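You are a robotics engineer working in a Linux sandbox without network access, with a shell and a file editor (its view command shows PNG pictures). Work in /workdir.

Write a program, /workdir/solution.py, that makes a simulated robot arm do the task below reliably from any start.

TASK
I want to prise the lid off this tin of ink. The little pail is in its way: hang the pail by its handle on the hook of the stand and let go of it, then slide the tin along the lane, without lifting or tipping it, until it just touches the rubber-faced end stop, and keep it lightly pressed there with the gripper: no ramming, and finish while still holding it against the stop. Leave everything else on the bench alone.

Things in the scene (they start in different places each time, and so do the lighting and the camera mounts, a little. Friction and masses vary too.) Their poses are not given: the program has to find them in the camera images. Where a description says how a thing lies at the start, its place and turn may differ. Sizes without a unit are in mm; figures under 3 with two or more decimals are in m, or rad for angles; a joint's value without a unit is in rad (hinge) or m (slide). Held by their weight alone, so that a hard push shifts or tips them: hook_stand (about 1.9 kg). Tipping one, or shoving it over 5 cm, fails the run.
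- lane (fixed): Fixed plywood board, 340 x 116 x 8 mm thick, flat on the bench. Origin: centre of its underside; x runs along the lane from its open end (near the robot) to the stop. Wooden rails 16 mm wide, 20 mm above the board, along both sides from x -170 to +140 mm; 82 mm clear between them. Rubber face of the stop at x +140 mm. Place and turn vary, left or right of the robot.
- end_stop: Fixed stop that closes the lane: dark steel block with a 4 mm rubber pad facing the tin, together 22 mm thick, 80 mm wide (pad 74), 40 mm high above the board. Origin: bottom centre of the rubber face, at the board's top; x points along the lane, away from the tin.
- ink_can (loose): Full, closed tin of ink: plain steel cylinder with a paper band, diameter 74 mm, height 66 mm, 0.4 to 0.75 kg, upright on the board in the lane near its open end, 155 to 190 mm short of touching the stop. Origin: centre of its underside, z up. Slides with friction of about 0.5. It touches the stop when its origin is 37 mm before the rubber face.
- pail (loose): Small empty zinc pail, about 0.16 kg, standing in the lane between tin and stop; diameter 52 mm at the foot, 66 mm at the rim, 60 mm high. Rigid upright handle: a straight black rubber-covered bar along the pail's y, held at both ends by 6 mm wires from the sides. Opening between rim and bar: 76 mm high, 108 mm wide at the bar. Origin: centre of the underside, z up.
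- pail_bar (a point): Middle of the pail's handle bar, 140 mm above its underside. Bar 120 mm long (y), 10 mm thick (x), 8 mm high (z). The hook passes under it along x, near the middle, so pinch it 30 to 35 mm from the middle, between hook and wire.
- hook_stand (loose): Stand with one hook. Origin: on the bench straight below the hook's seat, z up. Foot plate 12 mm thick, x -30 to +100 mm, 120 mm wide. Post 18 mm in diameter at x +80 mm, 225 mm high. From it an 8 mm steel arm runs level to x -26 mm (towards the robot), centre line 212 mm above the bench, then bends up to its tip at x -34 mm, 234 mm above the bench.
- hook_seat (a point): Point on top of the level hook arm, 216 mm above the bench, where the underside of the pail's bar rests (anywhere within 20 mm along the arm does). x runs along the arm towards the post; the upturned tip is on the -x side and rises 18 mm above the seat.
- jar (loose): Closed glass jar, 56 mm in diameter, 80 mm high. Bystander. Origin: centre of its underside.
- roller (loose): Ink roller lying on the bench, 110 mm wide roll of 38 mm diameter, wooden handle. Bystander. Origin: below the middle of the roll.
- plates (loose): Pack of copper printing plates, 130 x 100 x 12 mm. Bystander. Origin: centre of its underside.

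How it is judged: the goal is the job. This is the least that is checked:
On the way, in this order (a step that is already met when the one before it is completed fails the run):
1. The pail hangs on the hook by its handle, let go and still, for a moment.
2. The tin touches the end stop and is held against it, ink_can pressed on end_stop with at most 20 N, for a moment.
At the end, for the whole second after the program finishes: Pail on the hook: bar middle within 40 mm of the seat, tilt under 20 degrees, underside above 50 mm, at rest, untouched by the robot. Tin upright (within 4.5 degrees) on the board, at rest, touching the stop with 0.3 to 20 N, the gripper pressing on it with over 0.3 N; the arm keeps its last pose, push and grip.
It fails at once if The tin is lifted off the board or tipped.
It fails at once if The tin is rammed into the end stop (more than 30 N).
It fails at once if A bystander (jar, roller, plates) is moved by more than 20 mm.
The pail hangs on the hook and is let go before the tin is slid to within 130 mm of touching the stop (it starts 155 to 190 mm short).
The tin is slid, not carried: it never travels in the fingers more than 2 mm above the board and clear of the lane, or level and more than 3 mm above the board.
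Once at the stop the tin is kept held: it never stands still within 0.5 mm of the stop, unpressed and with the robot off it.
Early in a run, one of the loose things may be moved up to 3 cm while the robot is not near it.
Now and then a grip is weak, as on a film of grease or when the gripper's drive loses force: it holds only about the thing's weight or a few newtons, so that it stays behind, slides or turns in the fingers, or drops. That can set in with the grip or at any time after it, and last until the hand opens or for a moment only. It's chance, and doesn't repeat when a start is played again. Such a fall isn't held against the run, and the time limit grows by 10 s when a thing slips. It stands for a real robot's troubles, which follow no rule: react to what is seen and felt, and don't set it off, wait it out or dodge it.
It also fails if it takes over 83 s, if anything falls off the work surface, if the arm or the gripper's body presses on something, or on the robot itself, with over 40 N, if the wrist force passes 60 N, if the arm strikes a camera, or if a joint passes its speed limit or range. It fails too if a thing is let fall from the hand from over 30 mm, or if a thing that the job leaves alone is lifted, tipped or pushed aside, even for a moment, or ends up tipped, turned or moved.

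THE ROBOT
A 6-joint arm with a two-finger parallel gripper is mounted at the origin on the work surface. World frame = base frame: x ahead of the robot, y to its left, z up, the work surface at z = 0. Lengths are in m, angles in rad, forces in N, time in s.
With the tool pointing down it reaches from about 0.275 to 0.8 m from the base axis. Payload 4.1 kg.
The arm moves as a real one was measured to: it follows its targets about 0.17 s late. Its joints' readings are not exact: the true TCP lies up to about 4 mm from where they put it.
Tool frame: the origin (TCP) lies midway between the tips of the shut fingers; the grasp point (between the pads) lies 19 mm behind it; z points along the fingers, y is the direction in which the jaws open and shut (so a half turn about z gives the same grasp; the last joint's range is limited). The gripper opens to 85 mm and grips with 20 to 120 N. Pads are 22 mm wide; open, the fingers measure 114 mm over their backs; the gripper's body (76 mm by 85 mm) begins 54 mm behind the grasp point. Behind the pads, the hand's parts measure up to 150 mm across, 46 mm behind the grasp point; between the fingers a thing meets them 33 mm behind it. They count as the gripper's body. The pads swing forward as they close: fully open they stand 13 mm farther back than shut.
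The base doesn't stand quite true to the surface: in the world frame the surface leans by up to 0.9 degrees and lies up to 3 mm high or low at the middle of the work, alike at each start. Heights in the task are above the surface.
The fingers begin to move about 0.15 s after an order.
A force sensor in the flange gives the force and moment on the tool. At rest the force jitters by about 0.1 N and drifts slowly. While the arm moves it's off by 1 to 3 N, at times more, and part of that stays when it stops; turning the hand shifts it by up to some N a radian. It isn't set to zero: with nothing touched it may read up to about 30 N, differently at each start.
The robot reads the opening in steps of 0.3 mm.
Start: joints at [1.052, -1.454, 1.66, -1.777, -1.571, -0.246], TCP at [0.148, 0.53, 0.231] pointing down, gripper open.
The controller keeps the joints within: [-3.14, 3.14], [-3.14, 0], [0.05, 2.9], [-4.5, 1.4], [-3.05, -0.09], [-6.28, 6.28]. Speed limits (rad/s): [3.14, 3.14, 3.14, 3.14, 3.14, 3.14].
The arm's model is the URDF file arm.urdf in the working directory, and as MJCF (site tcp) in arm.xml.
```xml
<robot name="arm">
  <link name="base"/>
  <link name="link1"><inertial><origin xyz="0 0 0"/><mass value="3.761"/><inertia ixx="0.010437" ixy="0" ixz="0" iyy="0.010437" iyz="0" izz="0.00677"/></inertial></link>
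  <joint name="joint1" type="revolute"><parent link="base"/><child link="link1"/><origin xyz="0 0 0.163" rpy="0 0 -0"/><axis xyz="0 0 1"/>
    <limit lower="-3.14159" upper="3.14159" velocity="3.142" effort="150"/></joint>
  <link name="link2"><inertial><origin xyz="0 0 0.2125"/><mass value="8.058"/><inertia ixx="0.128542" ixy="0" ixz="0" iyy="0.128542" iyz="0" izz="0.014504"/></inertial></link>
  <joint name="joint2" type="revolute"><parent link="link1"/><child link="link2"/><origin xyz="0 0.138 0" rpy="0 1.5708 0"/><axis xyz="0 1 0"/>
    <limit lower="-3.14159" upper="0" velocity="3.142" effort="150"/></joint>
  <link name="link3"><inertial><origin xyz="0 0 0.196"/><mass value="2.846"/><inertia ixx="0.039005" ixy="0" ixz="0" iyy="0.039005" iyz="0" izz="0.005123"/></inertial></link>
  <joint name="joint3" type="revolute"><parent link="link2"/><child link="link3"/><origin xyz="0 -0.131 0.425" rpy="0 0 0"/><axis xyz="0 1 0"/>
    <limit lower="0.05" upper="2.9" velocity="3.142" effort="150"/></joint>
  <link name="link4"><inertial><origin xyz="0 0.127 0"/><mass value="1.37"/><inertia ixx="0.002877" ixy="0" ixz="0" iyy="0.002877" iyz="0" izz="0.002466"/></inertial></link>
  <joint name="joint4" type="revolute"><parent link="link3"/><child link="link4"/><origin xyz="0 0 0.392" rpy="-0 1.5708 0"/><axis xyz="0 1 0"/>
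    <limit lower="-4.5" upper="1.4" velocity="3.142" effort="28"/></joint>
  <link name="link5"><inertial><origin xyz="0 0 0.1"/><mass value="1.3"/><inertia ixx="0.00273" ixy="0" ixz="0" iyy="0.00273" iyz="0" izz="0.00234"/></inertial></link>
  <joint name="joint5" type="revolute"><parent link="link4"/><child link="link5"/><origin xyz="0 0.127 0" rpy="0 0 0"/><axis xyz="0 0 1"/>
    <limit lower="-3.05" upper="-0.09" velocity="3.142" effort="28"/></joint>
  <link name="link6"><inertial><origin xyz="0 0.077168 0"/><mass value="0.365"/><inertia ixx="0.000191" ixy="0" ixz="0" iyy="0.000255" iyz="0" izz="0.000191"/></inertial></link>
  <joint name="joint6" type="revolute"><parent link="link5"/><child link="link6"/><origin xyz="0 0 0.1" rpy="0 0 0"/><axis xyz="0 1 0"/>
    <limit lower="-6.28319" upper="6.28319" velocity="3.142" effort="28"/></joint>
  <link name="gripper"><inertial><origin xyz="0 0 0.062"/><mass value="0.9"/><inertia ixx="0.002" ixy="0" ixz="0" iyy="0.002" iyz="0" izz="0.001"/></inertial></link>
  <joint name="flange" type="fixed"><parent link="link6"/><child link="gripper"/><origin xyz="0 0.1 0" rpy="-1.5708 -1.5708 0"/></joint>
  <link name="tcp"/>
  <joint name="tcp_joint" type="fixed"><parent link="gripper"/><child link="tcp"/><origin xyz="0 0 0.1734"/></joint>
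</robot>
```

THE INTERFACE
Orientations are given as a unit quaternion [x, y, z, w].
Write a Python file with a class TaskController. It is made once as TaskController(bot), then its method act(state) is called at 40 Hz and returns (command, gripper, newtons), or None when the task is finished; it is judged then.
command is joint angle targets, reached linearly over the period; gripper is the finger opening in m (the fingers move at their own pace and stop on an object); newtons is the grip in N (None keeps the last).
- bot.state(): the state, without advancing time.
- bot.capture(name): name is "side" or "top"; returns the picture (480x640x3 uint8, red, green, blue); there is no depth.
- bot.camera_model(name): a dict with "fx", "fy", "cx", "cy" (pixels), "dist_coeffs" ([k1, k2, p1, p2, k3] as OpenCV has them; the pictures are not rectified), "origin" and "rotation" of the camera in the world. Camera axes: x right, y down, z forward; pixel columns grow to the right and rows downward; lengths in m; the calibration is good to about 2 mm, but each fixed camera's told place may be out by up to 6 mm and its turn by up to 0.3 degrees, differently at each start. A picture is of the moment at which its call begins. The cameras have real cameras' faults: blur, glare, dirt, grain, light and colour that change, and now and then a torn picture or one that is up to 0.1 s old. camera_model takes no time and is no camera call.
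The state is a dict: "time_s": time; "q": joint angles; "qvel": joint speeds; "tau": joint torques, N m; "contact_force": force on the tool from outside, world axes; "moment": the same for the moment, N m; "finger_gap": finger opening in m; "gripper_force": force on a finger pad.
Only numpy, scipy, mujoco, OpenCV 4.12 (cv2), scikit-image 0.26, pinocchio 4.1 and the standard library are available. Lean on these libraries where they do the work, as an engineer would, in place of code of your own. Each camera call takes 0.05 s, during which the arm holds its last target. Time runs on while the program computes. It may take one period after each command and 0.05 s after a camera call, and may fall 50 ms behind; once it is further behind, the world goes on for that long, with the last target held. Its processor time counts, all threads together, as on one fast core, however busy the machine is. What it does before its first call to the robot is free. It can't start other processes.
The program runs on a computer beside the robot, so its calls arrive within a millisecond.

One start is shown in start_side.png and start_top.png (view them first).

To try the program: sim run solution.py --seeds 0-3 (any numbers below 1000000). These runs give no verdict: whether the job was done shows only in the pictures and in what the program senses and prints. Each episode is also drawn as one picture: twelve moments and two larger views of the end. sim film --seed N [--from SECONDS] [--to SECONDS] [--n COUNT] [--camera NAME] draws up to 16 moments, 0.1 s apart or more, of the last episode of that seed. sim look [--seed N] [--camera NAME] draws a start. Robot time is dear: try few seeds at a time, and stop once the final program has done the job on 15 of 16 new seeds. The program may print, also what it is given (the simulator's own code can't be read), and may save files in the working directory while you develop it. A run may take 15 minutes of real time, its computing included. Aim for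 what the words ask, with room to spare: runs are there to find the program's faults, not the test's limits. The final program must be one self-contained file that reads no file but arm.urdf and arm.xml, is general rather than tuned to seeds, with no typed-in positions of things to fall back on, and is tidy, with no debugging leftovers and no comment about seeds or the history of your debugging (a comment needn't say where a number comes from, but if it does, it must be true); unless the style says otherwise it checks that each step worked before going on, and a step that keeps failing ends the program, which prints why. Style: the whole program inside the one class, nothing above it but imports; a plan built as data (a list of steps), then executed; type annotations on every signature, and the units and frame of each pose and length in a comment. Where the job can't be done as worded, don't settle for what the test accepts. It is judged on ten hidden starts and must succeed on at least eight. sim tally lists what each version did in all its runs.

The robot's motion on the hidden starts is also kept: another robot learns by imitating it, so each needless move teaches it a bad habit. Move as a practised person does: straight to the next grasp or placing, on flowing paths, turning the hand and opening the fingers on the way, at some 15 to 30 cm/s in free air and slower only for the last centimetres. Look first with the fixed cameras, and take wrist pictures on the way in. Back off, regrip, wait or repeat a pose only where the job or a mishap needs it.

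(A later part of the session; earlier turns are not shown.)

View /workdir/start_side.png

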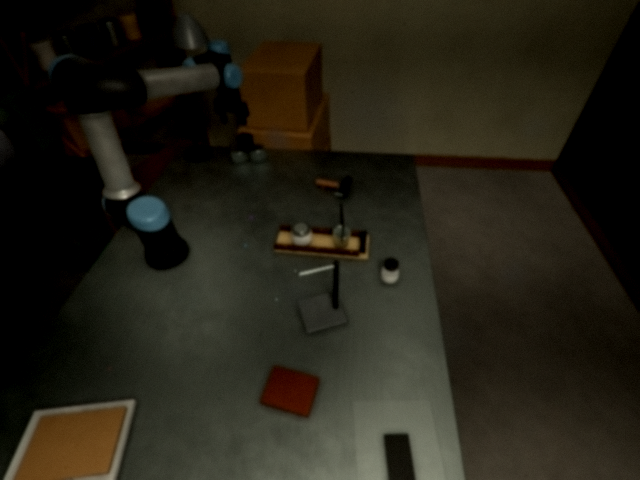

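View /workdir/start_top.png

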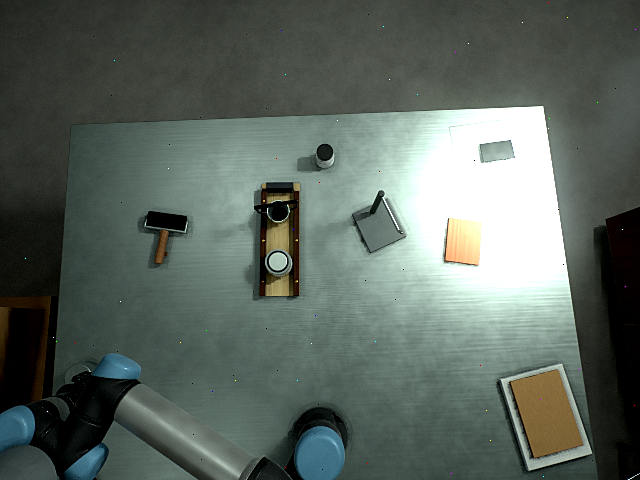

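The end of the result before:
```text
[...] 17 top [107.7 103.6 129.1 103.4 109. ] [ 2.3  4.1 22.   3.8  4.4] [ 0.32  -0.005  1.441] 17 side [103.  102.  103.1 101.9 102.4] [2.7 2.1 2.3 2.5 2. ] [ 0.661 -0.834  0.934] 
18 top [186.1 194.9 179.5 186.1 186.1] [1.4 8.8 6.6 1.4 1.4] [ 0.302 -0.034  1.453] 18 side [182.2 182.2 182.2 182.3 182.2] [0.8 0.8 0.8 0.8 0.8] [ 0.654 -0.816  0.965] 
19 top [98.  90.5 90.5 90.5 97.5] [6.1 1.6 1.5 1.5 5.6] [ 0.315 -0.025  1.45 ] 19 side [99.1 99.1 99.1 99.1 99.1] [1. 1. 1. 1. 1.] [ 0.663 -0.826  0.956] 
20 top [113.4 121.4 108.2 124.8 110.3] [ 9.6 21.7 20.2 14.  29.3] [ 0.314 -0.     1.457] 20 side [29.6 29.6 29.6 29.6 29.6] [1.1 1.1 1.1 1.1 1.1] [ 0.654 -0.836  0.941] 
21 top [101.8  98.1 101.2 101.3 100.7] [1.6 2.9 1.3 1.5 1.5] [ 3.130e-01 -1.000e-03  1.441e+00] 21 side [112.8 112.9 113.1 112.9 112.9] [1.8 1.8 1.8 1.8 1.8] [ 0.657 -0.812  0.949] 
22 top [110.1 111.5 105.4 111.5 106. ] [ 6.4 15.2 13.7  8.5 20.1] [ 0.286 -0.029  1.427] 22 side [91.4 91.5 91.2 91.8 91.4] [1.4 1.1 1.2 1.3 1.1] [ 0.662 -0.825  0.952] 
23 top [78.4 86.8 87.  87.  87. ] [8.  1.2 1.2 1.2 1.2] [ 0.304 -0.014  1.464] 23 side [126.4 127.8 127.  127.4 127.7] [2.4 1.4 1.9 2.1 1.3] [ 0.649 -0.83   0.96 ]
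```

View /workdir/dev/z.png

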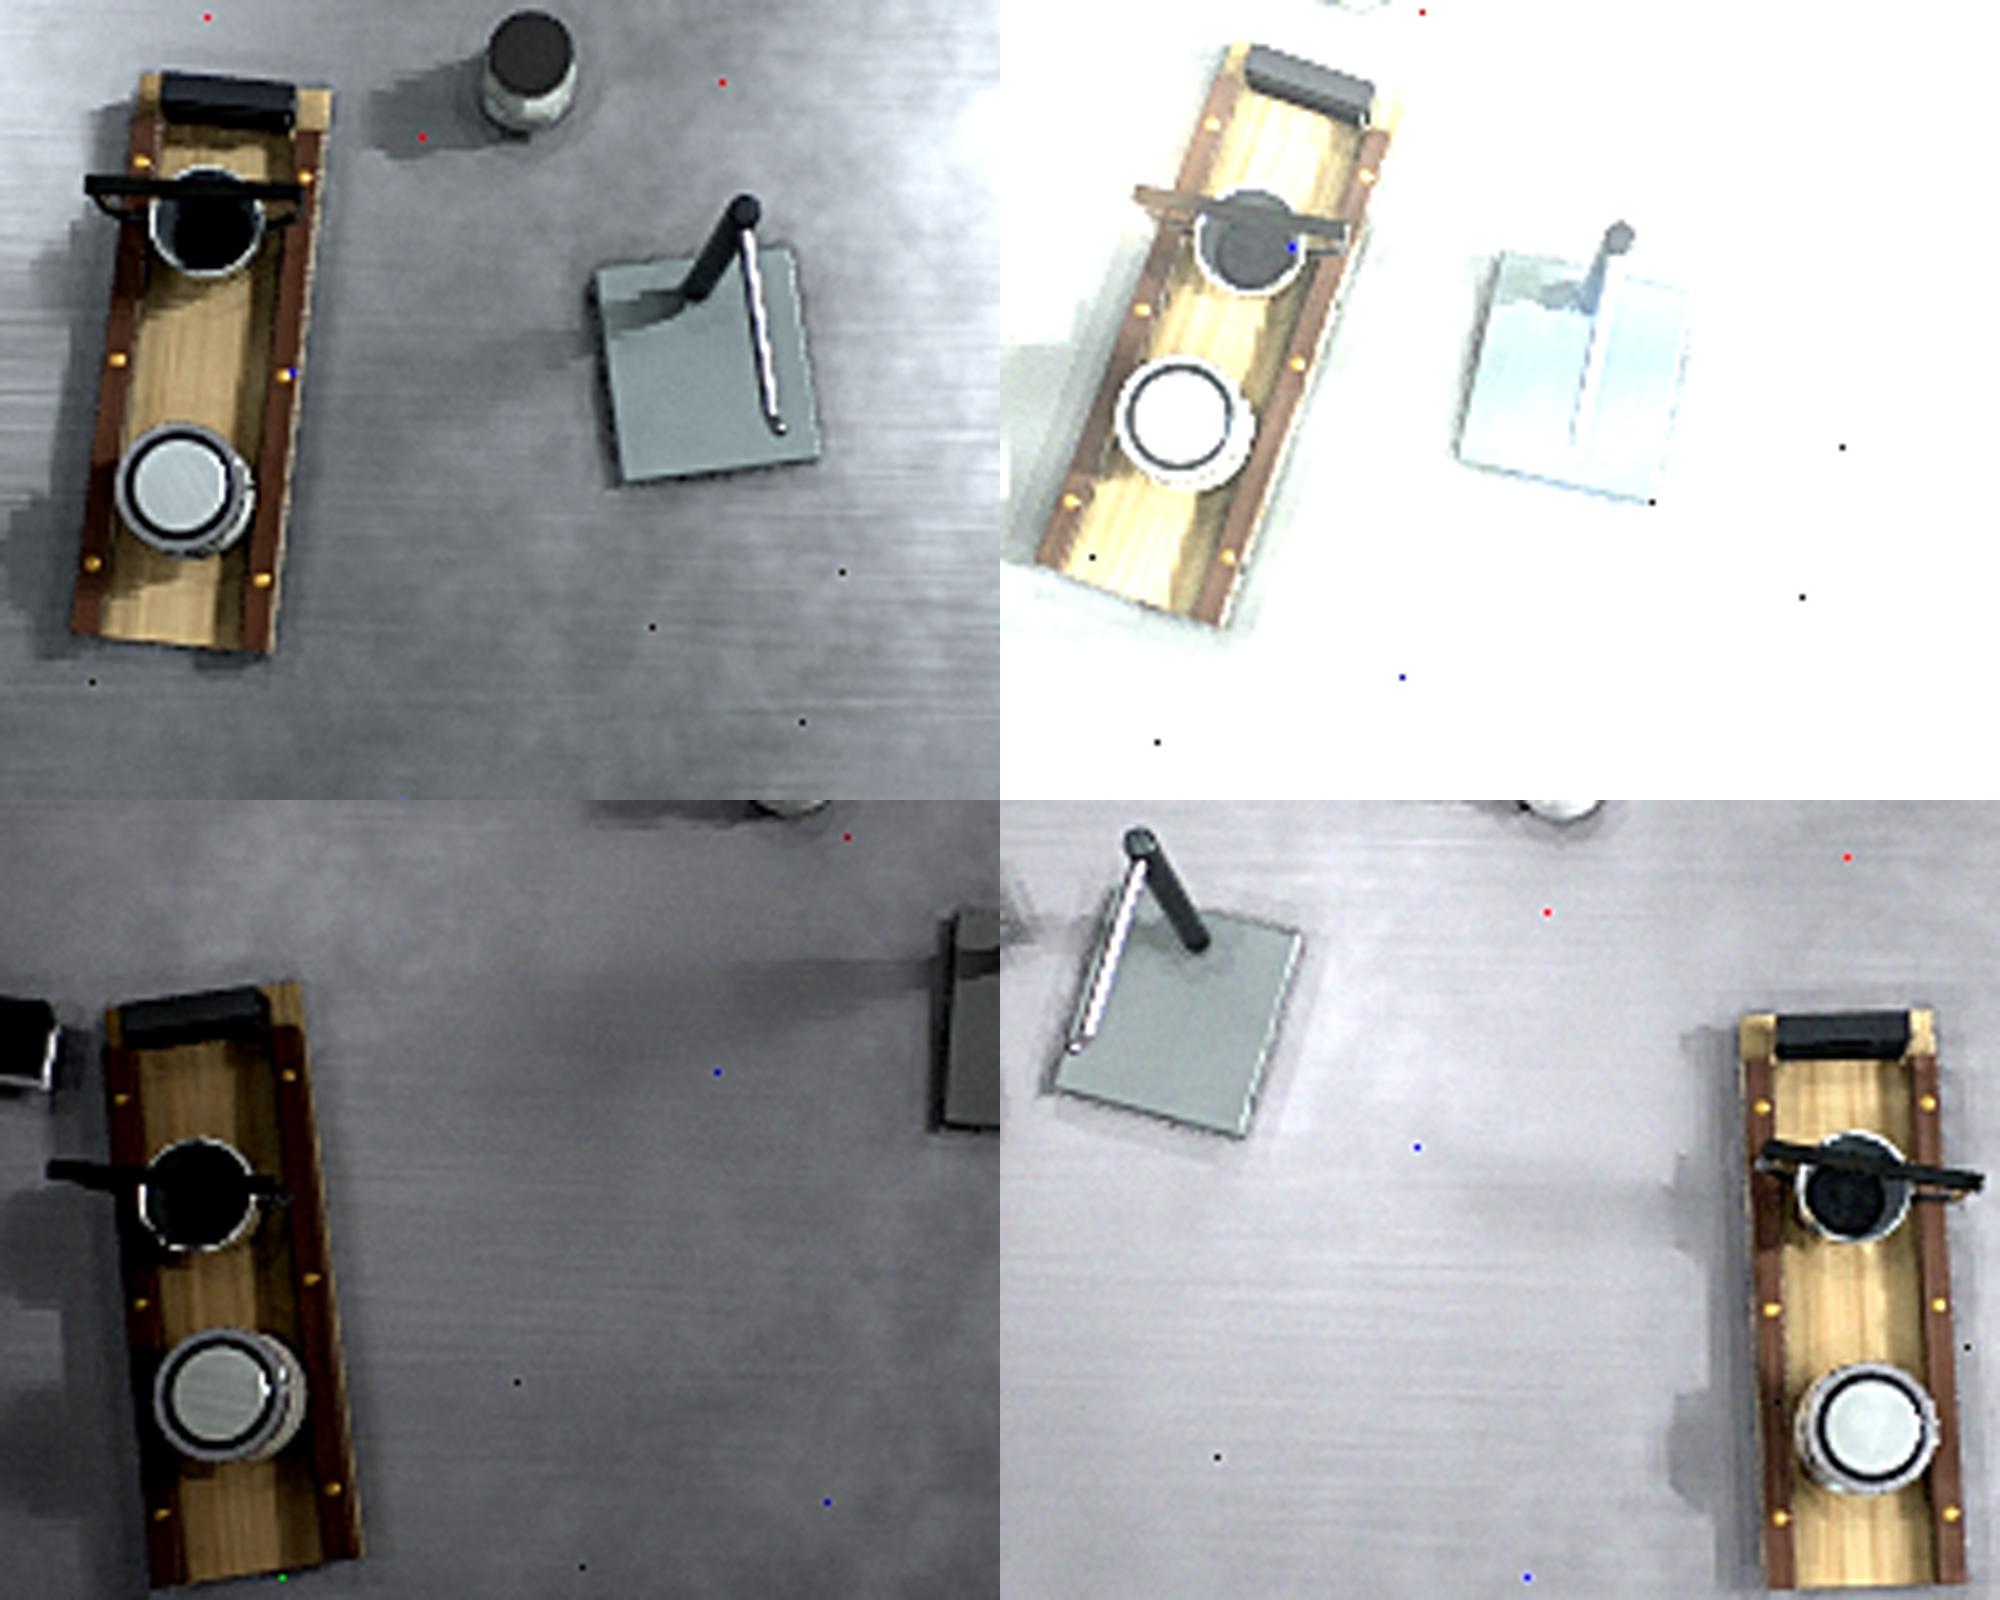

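```bash
cd /workdir; cat > dev/per.py <<'E'
import numpy as np, cv2, pickle, time, sys
from scipy.spatial.transform import Rotation
cv2.setNumThreads(1)
def pose(x=0,y=0,z=0,yaw=0,pitch=0,roll=0):
    v=np.stack(np.meshgrid(x,y,z,yaw,pitch,roll,indexing='ij'),-1).reshape(-1,6).astype(float)
    T=np.zeros((len(v),4,4));T[:,3,3]=1;T[:,:3,3]=v[:,:3]
    n=np.size(yaw)*np.size(pitch)*np.size(roll)
    T[:,:3,:3]=np.tile(Rotation.from_euler('ZYX',v[:n,3:]).as_matrix(),(len(v)//n,1,1))
    return T[0] if len(T)==1 else T
def span(h,s): 
    n=round(h/s); return np.arange(-n,n+1)*s
def edges(p,t,r,pol,cap=0):
    p=np.atleast_2d(p);o=np.zeros((len(p),9));o[:,:3]=p/1000;o[:,3:6]=t/np.linalg.norm(t,axis=-1,keepdims=True);o[:,6]=np.asarray(r)/1000;o[:,7]=pol;o[:,8]=cap;return o
def line(a,b,n,pol,r=0):
    return edges(np.linspace(a,b,2*n+1)[1::2],np.subtract(b,a),r,pol)
def both(e): 
    return np.vstack([e,e*[1,1,1,-1,-1,-1,1,1,1]])
def rod(a,b,n,pol,r): return both(line(a,b,n,pol,r))
def ring(R,z,n,pol,r=0):
    a=np.arange(n)*2*np.pi/n
    return edges(np.c_[R*np.cos(a),R*np.sin(a),a*0+z],np.c_[-np.sin(a),np.cos(a),a*0],r,pol)
def cap(p,t,pol,n=1): return edges(np.tile(p,(n,1)),np.array(t),0,pol,1)
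D,B,A=1,-1,0
M={}
M['tin']=np.vstack([both(ring(28,66,14,D,2))])
M['lane']=np.vstack([rod((-170,s*49,18),(140,s*49,18),12,D,10) for s in(1,-1)]+[rod((151,-38,28),(151,38,28),6,D,14),line((-170,56,8),(-170,-56,8),5,A)]+[cap((x,s*49,20),(x,0,0),D) for x in(-170,140) for s in (1,-1)]+[cap((151,s*41,35),(0,s,0),D) for s in (1,-1)])
M['post']=np.vstack([rod((0,0,20),(0,0,220),7,D,9),cap((0,0,232),(0,0,1),D),cap((0,0,2),(0,0,-1),D)])
c=[(-30,-60,12),(100,-60,12),(100,60,12),(-30,60,12)]
top=ring(9,225,8,D);top[:,0]+=.08
M['stand']=np.vstack([rod((80,0,15),(80,0,220),10,D,9),top,rod((-26,0,212),(68,0,212),10,B,3)]+[line(c[i-1],c[i],6,A) for i in range(4)])
M['pail']=np.vstack([rod((0,-60,140),(0,60,140),16,D,5),both(ring(32,60,16,B,1))]+[cap((0,s*60,140),(0,s,0),D,2) for s in(1,-1)]+[rod((0,s*57,90),(0,s*57,135),2,D,3) for s in (1,-1)])
def view(d,n,frames=slice(0,3)):
    m=d[n+'_m'];g=np.median([cv2.cvtColor(i,cv2.COLOR_RGB2GRAY) for i in d[n][frames]],0).astype(np.float32)
    L=np.log(cv2.GaussianBlur(g,(0,0),.7)+.15*g.mean()+2)
    R=Rotation.from_quat(m['rotation']).as_matrix();K=np.array([[m['fx'],0,m['cx']],[0,m['fy'],m['cy']],[0,0,1]])
    return dict(L=L,P=K@np.c_[R.T,-R.T@m['origin']],f=m['fx'],d={'top':1.2,'side':1.8}[n],shift=0j)
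def proj(v,T,p):
    h=((v['P']@T.reshape(-1,4,4)).reshape(-1,4).astype(np.float32)@np.c_[p,np.ones(len(p))].T.astype(np.float32)).reshape(-1,3,len(p))
    w=1/h[:,2]
    return (h[:,0]+1j*h[:,1])*w+np.complex64(v['shift']),w*np.float32(v['f'])
def probes(v,e,T):
    c,s=proj(v,T,e[:,:3]);t=proj(v,T,e[:,:3]+.005*e[:,3:6])[0]-c
    n=t*(1/(np.abs(t)+1e-6))*np.where(e[:,8],1,1j).astype(np.complex64);r=s*e[:,6].astype(np.float32)
    return c+n*(r+v['d']),c+n*np.maximum(r-v['d'],np.where(e[:,6]>0,0,-v['d']).astype(np.float32))
def score(vs,e,T):
    tot=0
    for v in vs:
        o,i=[cv2.remap(v['L'],z.view(np.float32).reshape(*z.shape,2),None,cv2.INTER_LINEAR,borderMode=cv2.BORDER_REPLICATE) for z in probes(v,e,T)]
        d=o-i;a=np.abs(d);tot=tot+(np.where(e[:,7]==0,a,d*e[:,7].astype(np.float32))/(a+.25)).mean(1)
    return tot/len(vs)
def peaks(vs,e,T,k,sep=.03):
    s=np.concatenate([score(vs,e,T[i:i+2000]) for i in range(0,len(T),2000)]);o=[]
    for _ in range(k):
        j=s.argmax();o.append((s[j],T[j]));s[np.linalg.norm(T[:,:2,3]-T[j,:2,3],axis=1)<sep]=-9
    return o
def refine(vs,e,T,turn=12):
    for st in(.004,.003,.002,.001,.001,.0005):
        G=T@pose(span(st,st),span(st,st),0,span(st,st)*turn);s=score(vs,e,G);T=G[s.argmax()]
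    return s.max(),T
def xyy(T): return np.array([T[0,3]*1000,T[1,3]*1000,np.degrees(np.arctan2(T[1,0],T[0,0]))]).round(1)
def run(d,frames=slice(0,3)):
    t,s=view(d,'top',frames),view(d,'side',frames);o={}
    c=[]
    for sc,T in peaks([t],M['tin'],pose(.55+span(.27,.004),span(.45,.004)),3):
        sc,T=refine([t],M['tin'],T,0)
        G=(T@pose(z=-.008,yaw=span(.9,.045))[:,None]@pose(.07+span(.05,.006))).reshape(-1,4,4)
        sl,Tl=refine([t],M['lane'],pose(z=.008)@peaks([t],M['lane'],pose(z=.008)@G,1)[0][1]@pose(z=-.008),5)
        c.append((sc+sl,sl,Tl,T))
    c.sort(key=lambda a:-a[0]);_,sl,Tl,T=c[0]
    o['lane']=(sl,Tl);o['tin']=refine([t],M['tin'],T@pose(z=.008),0)
    ss,Ts=refine([s],M['lane'],peaks([s],M['lane'],Tl@pose(span(.032,.004),span(.04,.004)),1)[0][1],0)
    o['dis']=(ss,(Ts-Tl)[:2,3]*1000,c[1][0])
    z=np.zeros((1,3));s['shift']=(proj(s,Ts,z)[0]-proj(s,Tl,z)[0]).item()
    o['pail']=refine([t,s],M['pail'],peaks([t,s],M['pail'],Tl@pose(.05+span(.07,.005),span(.015,.005),.008,span(1.5,.1)),1)[0][1])
    c=[]
    for sc,T in peaks([t,s],M['post'],pose(.65+span(.27,.007),span(.5,.007)),4):
        G=T@pose(span(.004,.004),span(.004,.004),yaw=span(1.2,.06))@pose(-.08)
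        c.append(refine([t,s],M['stand'],peaks([t,s],M['stand'],G,1)[0][1]))
    o['rank']=int(np.argmax([a[0] for a in c]));c.sort(key=lambda a:-a[0]);o['stand']=c[0];o['st2']=c[1][0]
    return o,t,s
def draw(img,v,o,names=('lane','tin','pail','stand'),W=230,H=170,k=3):
    cs=np.array([proj(v,o[n][1],M[n][:,:3])[0].mean() for n in names if n!='tin' and (n!='pail' or len(names)==1)]).mean()
    x0,y0=int(cs.real-W/2),int(cs.imag-H/2)
    im=img[y0:y0+H,x0:x0+W,::-1].astype(float);im=(255*(im/im.max())**.7).astype(np.uint8)
    im=cv2.resize(im,None,fx=k,fy=k,interpolation=cv2.INTER_CUBIC)
    for n,col in zip(names,((0,255,0),(255,0,0),(0,0,255),(255,0,255))):
        a,b=probes(v,M[n],o[n][1])
        for z in ((a+b)/2)[0]: cv2.circle(im,(int((z.real-x0+.5)*k),int((z.imag-y0+.5)*k)),1,col,-1)
    return im
if __name__=='__main__':
    np.set_printoptions(suppress=True,linewidth=200,precision=1);ims=[]
    for sd in range(24):
        d=pickle.load(open(f'dev/data/s{sd}.pkl','rb'));t0=time.process_time();o,t,s=run(d);Li=np.linalg.inv(o['lane'][1])
        print(sd,'%.2fs'%(time.process_time()-t0),'lane %.2f'%o['lane'][0],xyy(o['lane'][1]),'dis %.2f'%o['dis'][0],o['dis'][1],'tin %.2f'%o['tin'][0],xyy(Li@o['tin'][1])[:2],'pail %.2f'%o['pail'][0],xyy(Li@o['pail'][1]),'stand %.2f/%.2f'%(o['stand'][0],o['st2']),o['rank'],xyy(o['stand'][1]))
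        ims.append(draw(d['top'][0],t,o))
    for k in range(2): cv2.imwrite(f'dev/top{k}.png',np.vstack([np.hstack(ims[i:i+3]) for i in range(12*k,12*k+12,3)]))
E
OMP_NUM_THREADS=1 python dev/per.py
```

View /workdir/dev/top0.png

```text
0 0.14s lane 0.51 [568.5 147.6 -16.8] dis 0.48 [-13.5  -3.2] tin 0.69 [-58.6  -1.1] pail 0.35 [36.5 -1.1 18.9] stand 0.54/0.30 0 [663.1 -87.1  17.5]
1 0.14s lane 0.59 [565.4 -92.3  15.3] dis 0.59 [  7.3 -22.9] tin 0.68 [-85.8   0.5] pail 0.51 [ 61.   -1.9 -17.5] stand 0.41/0.36 0 [555.2 229.5 -14.8]
2 0.13s lane 0.69 [547.1 241.1 -14.6] dis 0.53 [-1.1 -0.2] tin 0.73 [-65.1  -2.6] pail 0.45 [59.9 -2.2 23.3] stand 0.51/0.37 0 [ 567.3 -255.2  -26.5]
3 0.12s lane 0.59 [ 464.7 -175.1    2.7] dis 0.59 [1. 1.] tin 0.73 [-82.9  -2.5] pail 0.45 [ 55.4  -1.1 -10.4] stand 0.60/0.30 0 [589.3 236.  -13.8]
4 0.12s lane 0.62 [508.6 304.6 -14.8] dis 0.61 [-0.5  0.1] tin 0.74 [-67.5  -1.3] pail 0.54 [63.6 -0.6 23.6] stand 0.59/0.33 0 [ 592.6 -214.3  -14.1]
5 0.13s lane 0.59 [ 487.8 -129.3   -7.7] dis 0.45 [-0.7 -5. ] tin 0.72 [-55.1  -1.6] pail 0.42 [71.   0.4 -6.1] stand 0.38/0.28 0 [475.2 252.7  -8.6]
6 0.13s lane 0.61 [486.9 257.8  -4.4] dis 0.61 [1.9 5.4] tin 0.77 [-81.8  -4.2] pail 0.46 [ 67.9   0.3 -24.6] stand 0.59/0.28 0 [ 450.5 -158.5    1. ]
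7 0.12s lane 0.66 [485.6 -93.9  -9.2] dis 0.46 [-5.1 -0.2] tin 0.74 [-71.   -3.4] pail 0.39 [51.3 -2.1 24.3] stand 0.52/0.30 0 [640.6 243.9  16.2]
8 0.12s lane 0.65 [437.1 328.6   9.5] dis 0.51 [-3.  -6.6] tin 0.77 [-71.3  -4.4] pail 0.45 [ 42.   -0.4 -12.5] stand 0.56/0.23 0 [ 567.1 -153.7   -1.7]
9 0.12s lane 0.54 [ 491.3 -283.6    9. ] dis 0.59 [-9.7 -6.1] tin 0.58 [-73.1  -3. ] pail 0.38 [64.6  0.6 -8.4] stand 0.43/0.28 0 [681.7 122.6  -5.8]
10 0.12s lane 0.66 [513.4 105.7 -12.5] dis 0.60 [-10.   10.4] tin 0.71 [-58.4  -1.8] pail 0.39 [ 60.8  -0.8 -18.9] stand 0.56/0.34 0 [ 491.2 -244.6    8.9]
11 0.12s lane 0.49 [512.1 117.2 -16. ] dis 0.37 [3.6 5.2] tin 0.59 [-67.2  -3.9] pail 0.33 [45.6 -5.9  8.5] stand 0.36/0.22 0 [459.6 -95.   -8.6]
12 0.12s lane 0.59 [ 456.4 -180.6  -11.6] dis 0.53 [-6.9 -8.8] tin 0.74 [-59.1  -4.9] pail 0.47 [44.4 -1.5 -1. ] stand 0.44/0.27 0 [501.8 151.8 -22.3]
13 0.12s lane 0.59 [ 530.  -122.3   -7.9] dis 0.68 [-12.6  -3.8] tin 0.74 [-58.5  -3.8] pail 0.53 [49.  -1.5  1. ] stand 0.55/0.34 0 [480.7 234.5  -6.2]
14 0.11s lane 0.52 [ 516.9 -130.7   12.7] dis 0.55 [  1.7 -14.5] tin 0.72 [-69.3  -0.6] pail 0.45 [ 60.1  -2.6 -13.2] stand 0.48/0.32 0 [637.5 268.1  -2.4]
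15 0.12s lane 0.72 [524.2 139.4 -15.5] dis 0.48 [-4.8 -8. ] tin 0.77 [-57.8  -1.9] pail 0.41 [67.9 -6.3 -6.8] stand 0.54/0.45 0 [ 483.4 -316.1  -19.9]
16 0.12s lane 0.67 [ 467.1 -109.5   -5.3] dis 0.50 [ 2.9 -6.8] tin 0.75 [-61.5  -3.7] pail 0.42 [60.5  0.1  8.7] stand 0.48/0.33 0 [648.5 296.6  20.3]
17 0.12s lane 0.55 [559.9 142.8  -4.2] dis 0.47 [  2.1 -13.2] tin 0.74 [-84.3  -4.4] pail 0.45 [71.3 -2.4  2.3] stand 0.61/0.29 0 [ 527.7 -167.7    8.6]
18 0.12s lane 0.48 [ 529.4 -161.2  -14.5] dis 0.42 [-4.5  2.7] tin 0.62 [-82.1  -3.9] pail 0.40 [66.8 -1.2 12.1] stand 0.38/0.29 0 [457.1 128.1   3.8]
19 0.12s lane 0.63 [ 551.8 -138.4  -14.8] dis 0.54 [ -4.6 -11.7] tin 0.73 [-57.1  -2.2] pail 0.47 [57.2 -2.8 -4.4] stand 0.48/0.31 0 [638.5 323.3  -4.1]
20 0.12s lane 0.64 [ 468.  -164.7    1.1] dis 0.62 [ 0.1 -4. ] tin 0.74 [-73.    0.7] pail 0.47 [38.6 -2.3 15.1] stand 0.58/0.35 0 [550.6 123.5  16.8]
21 0.12s lane 0.69 [488.2 247.7 -14.5] dis 0.56 [ -8.8 -14.2] tin 0.75 [-64.1  -4.3] pail 0.41 [ 42.8  -0.5 -15.5] stand 0.49/0.46 0 [ 442.6 -250.2  -16.8]
22 0.12s lane 0.49 [ 447.5 -256.9    5.6] dis 0.56 [-3.8 -1.9] tin 0.55 [-68.9  -0.4] pail 0.46 [46.1 -4.  -3.7] stand 0.46/0.29 0 [582.4  71.9   8.3]
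23 0.12s lane 0.69 [557.7 138.9 -13.9] dis 0.54 [-11.4  -2.3] tin 0.76 [-70.3  -3.9] pail 0.46 [52.  -3.9  1.4] stand 0.54/0.27 0 [ 553.2 -138.2   -4.8]
```

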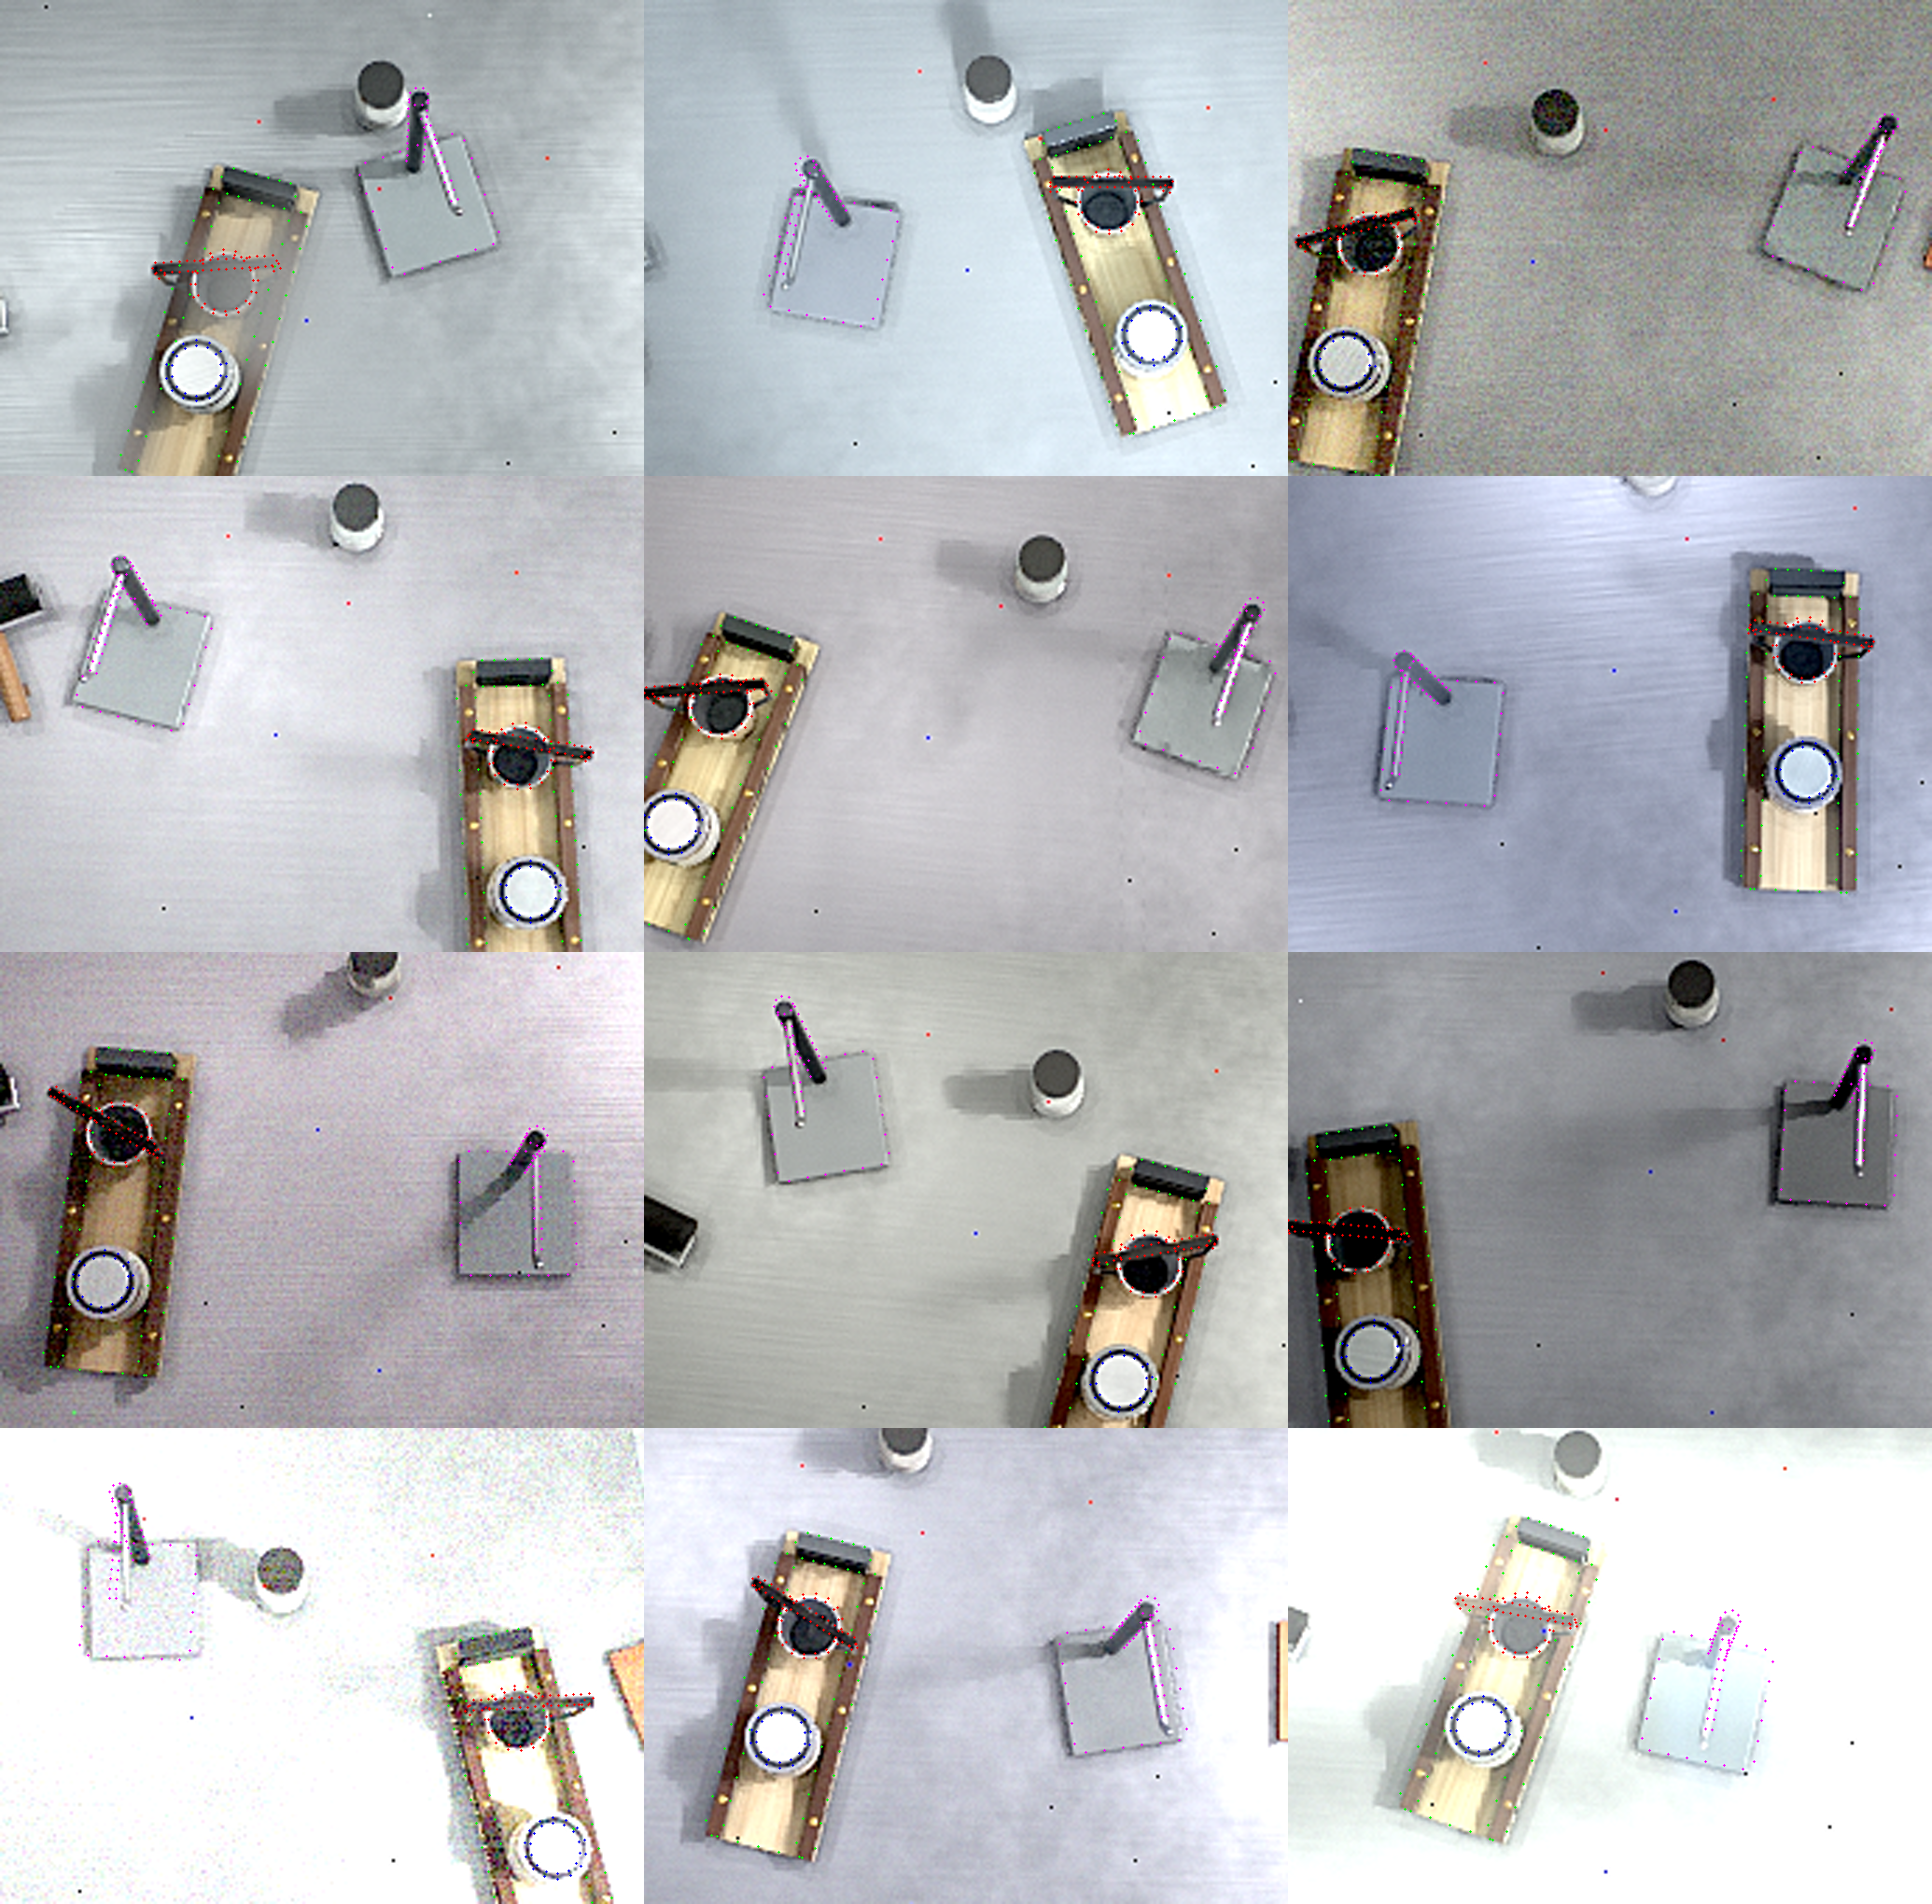

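```bash
cd /workdir; cat > dev/avg.py <<'E'
from per import *
acc={}
def rect(d,v,n,T,z,xs,ys):
    X,Y=np.meshgrid(xs,ys);p=np.c_[X.ravel(),Y.ravel(),0*X.ravel()+z]/1000
    c=proj(v,T,p)[0].reshape(X.shape)
    return cv2.remap(np.median(d[n],0).astype(np.float32),c.real.copy(),c.imag.copy(),cv2.INTER_CUBIC)
for sd in range(24):
    d=pickle.load(open(f'dev/data/s{sd}.pkl','rb'));o,t,s=run(d)
    for n,z,h in(('lane',29,200),('tin',66,50),('pail',60,50),('stand',212,100)):
        T=refine([t],M[n],o[n][1],0 if n=='tin' else 5)[1]
        acc[n]=acc.get(n,0)+rect(d,t,'top',T,z,np.arange(-h,h,.25),np.arange(-75,75,.25))/24
cv2.imwrite('dev/z.png',np.vstack([acc['lane'],np.hstack([acc[n] for n in('tin','pail','stand')])])[...,::-1])
g=acc['lane'].mean(2)
for y in(-49,49):
  for x in(-140,-15,115):
    w=g[(y+75-4)*4:(y+75+4)*4,(x+185)*4:(x+215)*4];j=np.unravel_index(w.argmax(),w.shape);print(x-15+j[1]/4,y-4+j[0]/4)
print(acc['tin'].mean(2)[300,200::4].round(),acc['pail'].mean(2)[300,200::-4].round())
E
python dev/avg.py
```

View /workdir/dev/z.png

```text
-130.5 -52.25
-10.5 -51.75
109.0 -51.75
-130.75 46.0
-10.25 45.5
110.0 46.5
[207. 208. 208. 207. 206. 206. 206. 206. 206. 206. 206. 207. 207. 206.
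 206. 206. 206. 207. 207. 208. 211. 216. 222. 222. 213. 179. 120.  60.
  21.  20.  52.  99. 144. 173. 182. 172. 161. 158. 162. 166. 166. 166.
 166. 167. 167. 167. 168. 169. 170. 171.] [ 20.  19.  19.  18.  18.  18.  18.  19.  19.  19.  19.  18.  17.  17.
  17.  18.  19.  20.  21.  21.  21.  21.  20.  20.  18.  15.  10.   7.
  14.  42.  89. 140. 170. 170. 149. 127. 118. 123. 134. 143. 148. 149.
 151. 153. 156. 158. 159. 160. 161. 162. 163.]
[ WARN:0@9.548] global loadsave.cpp:1063 imwrite_ Unsupported depth image for selected encoder is fallbacked to CV_8U.
```

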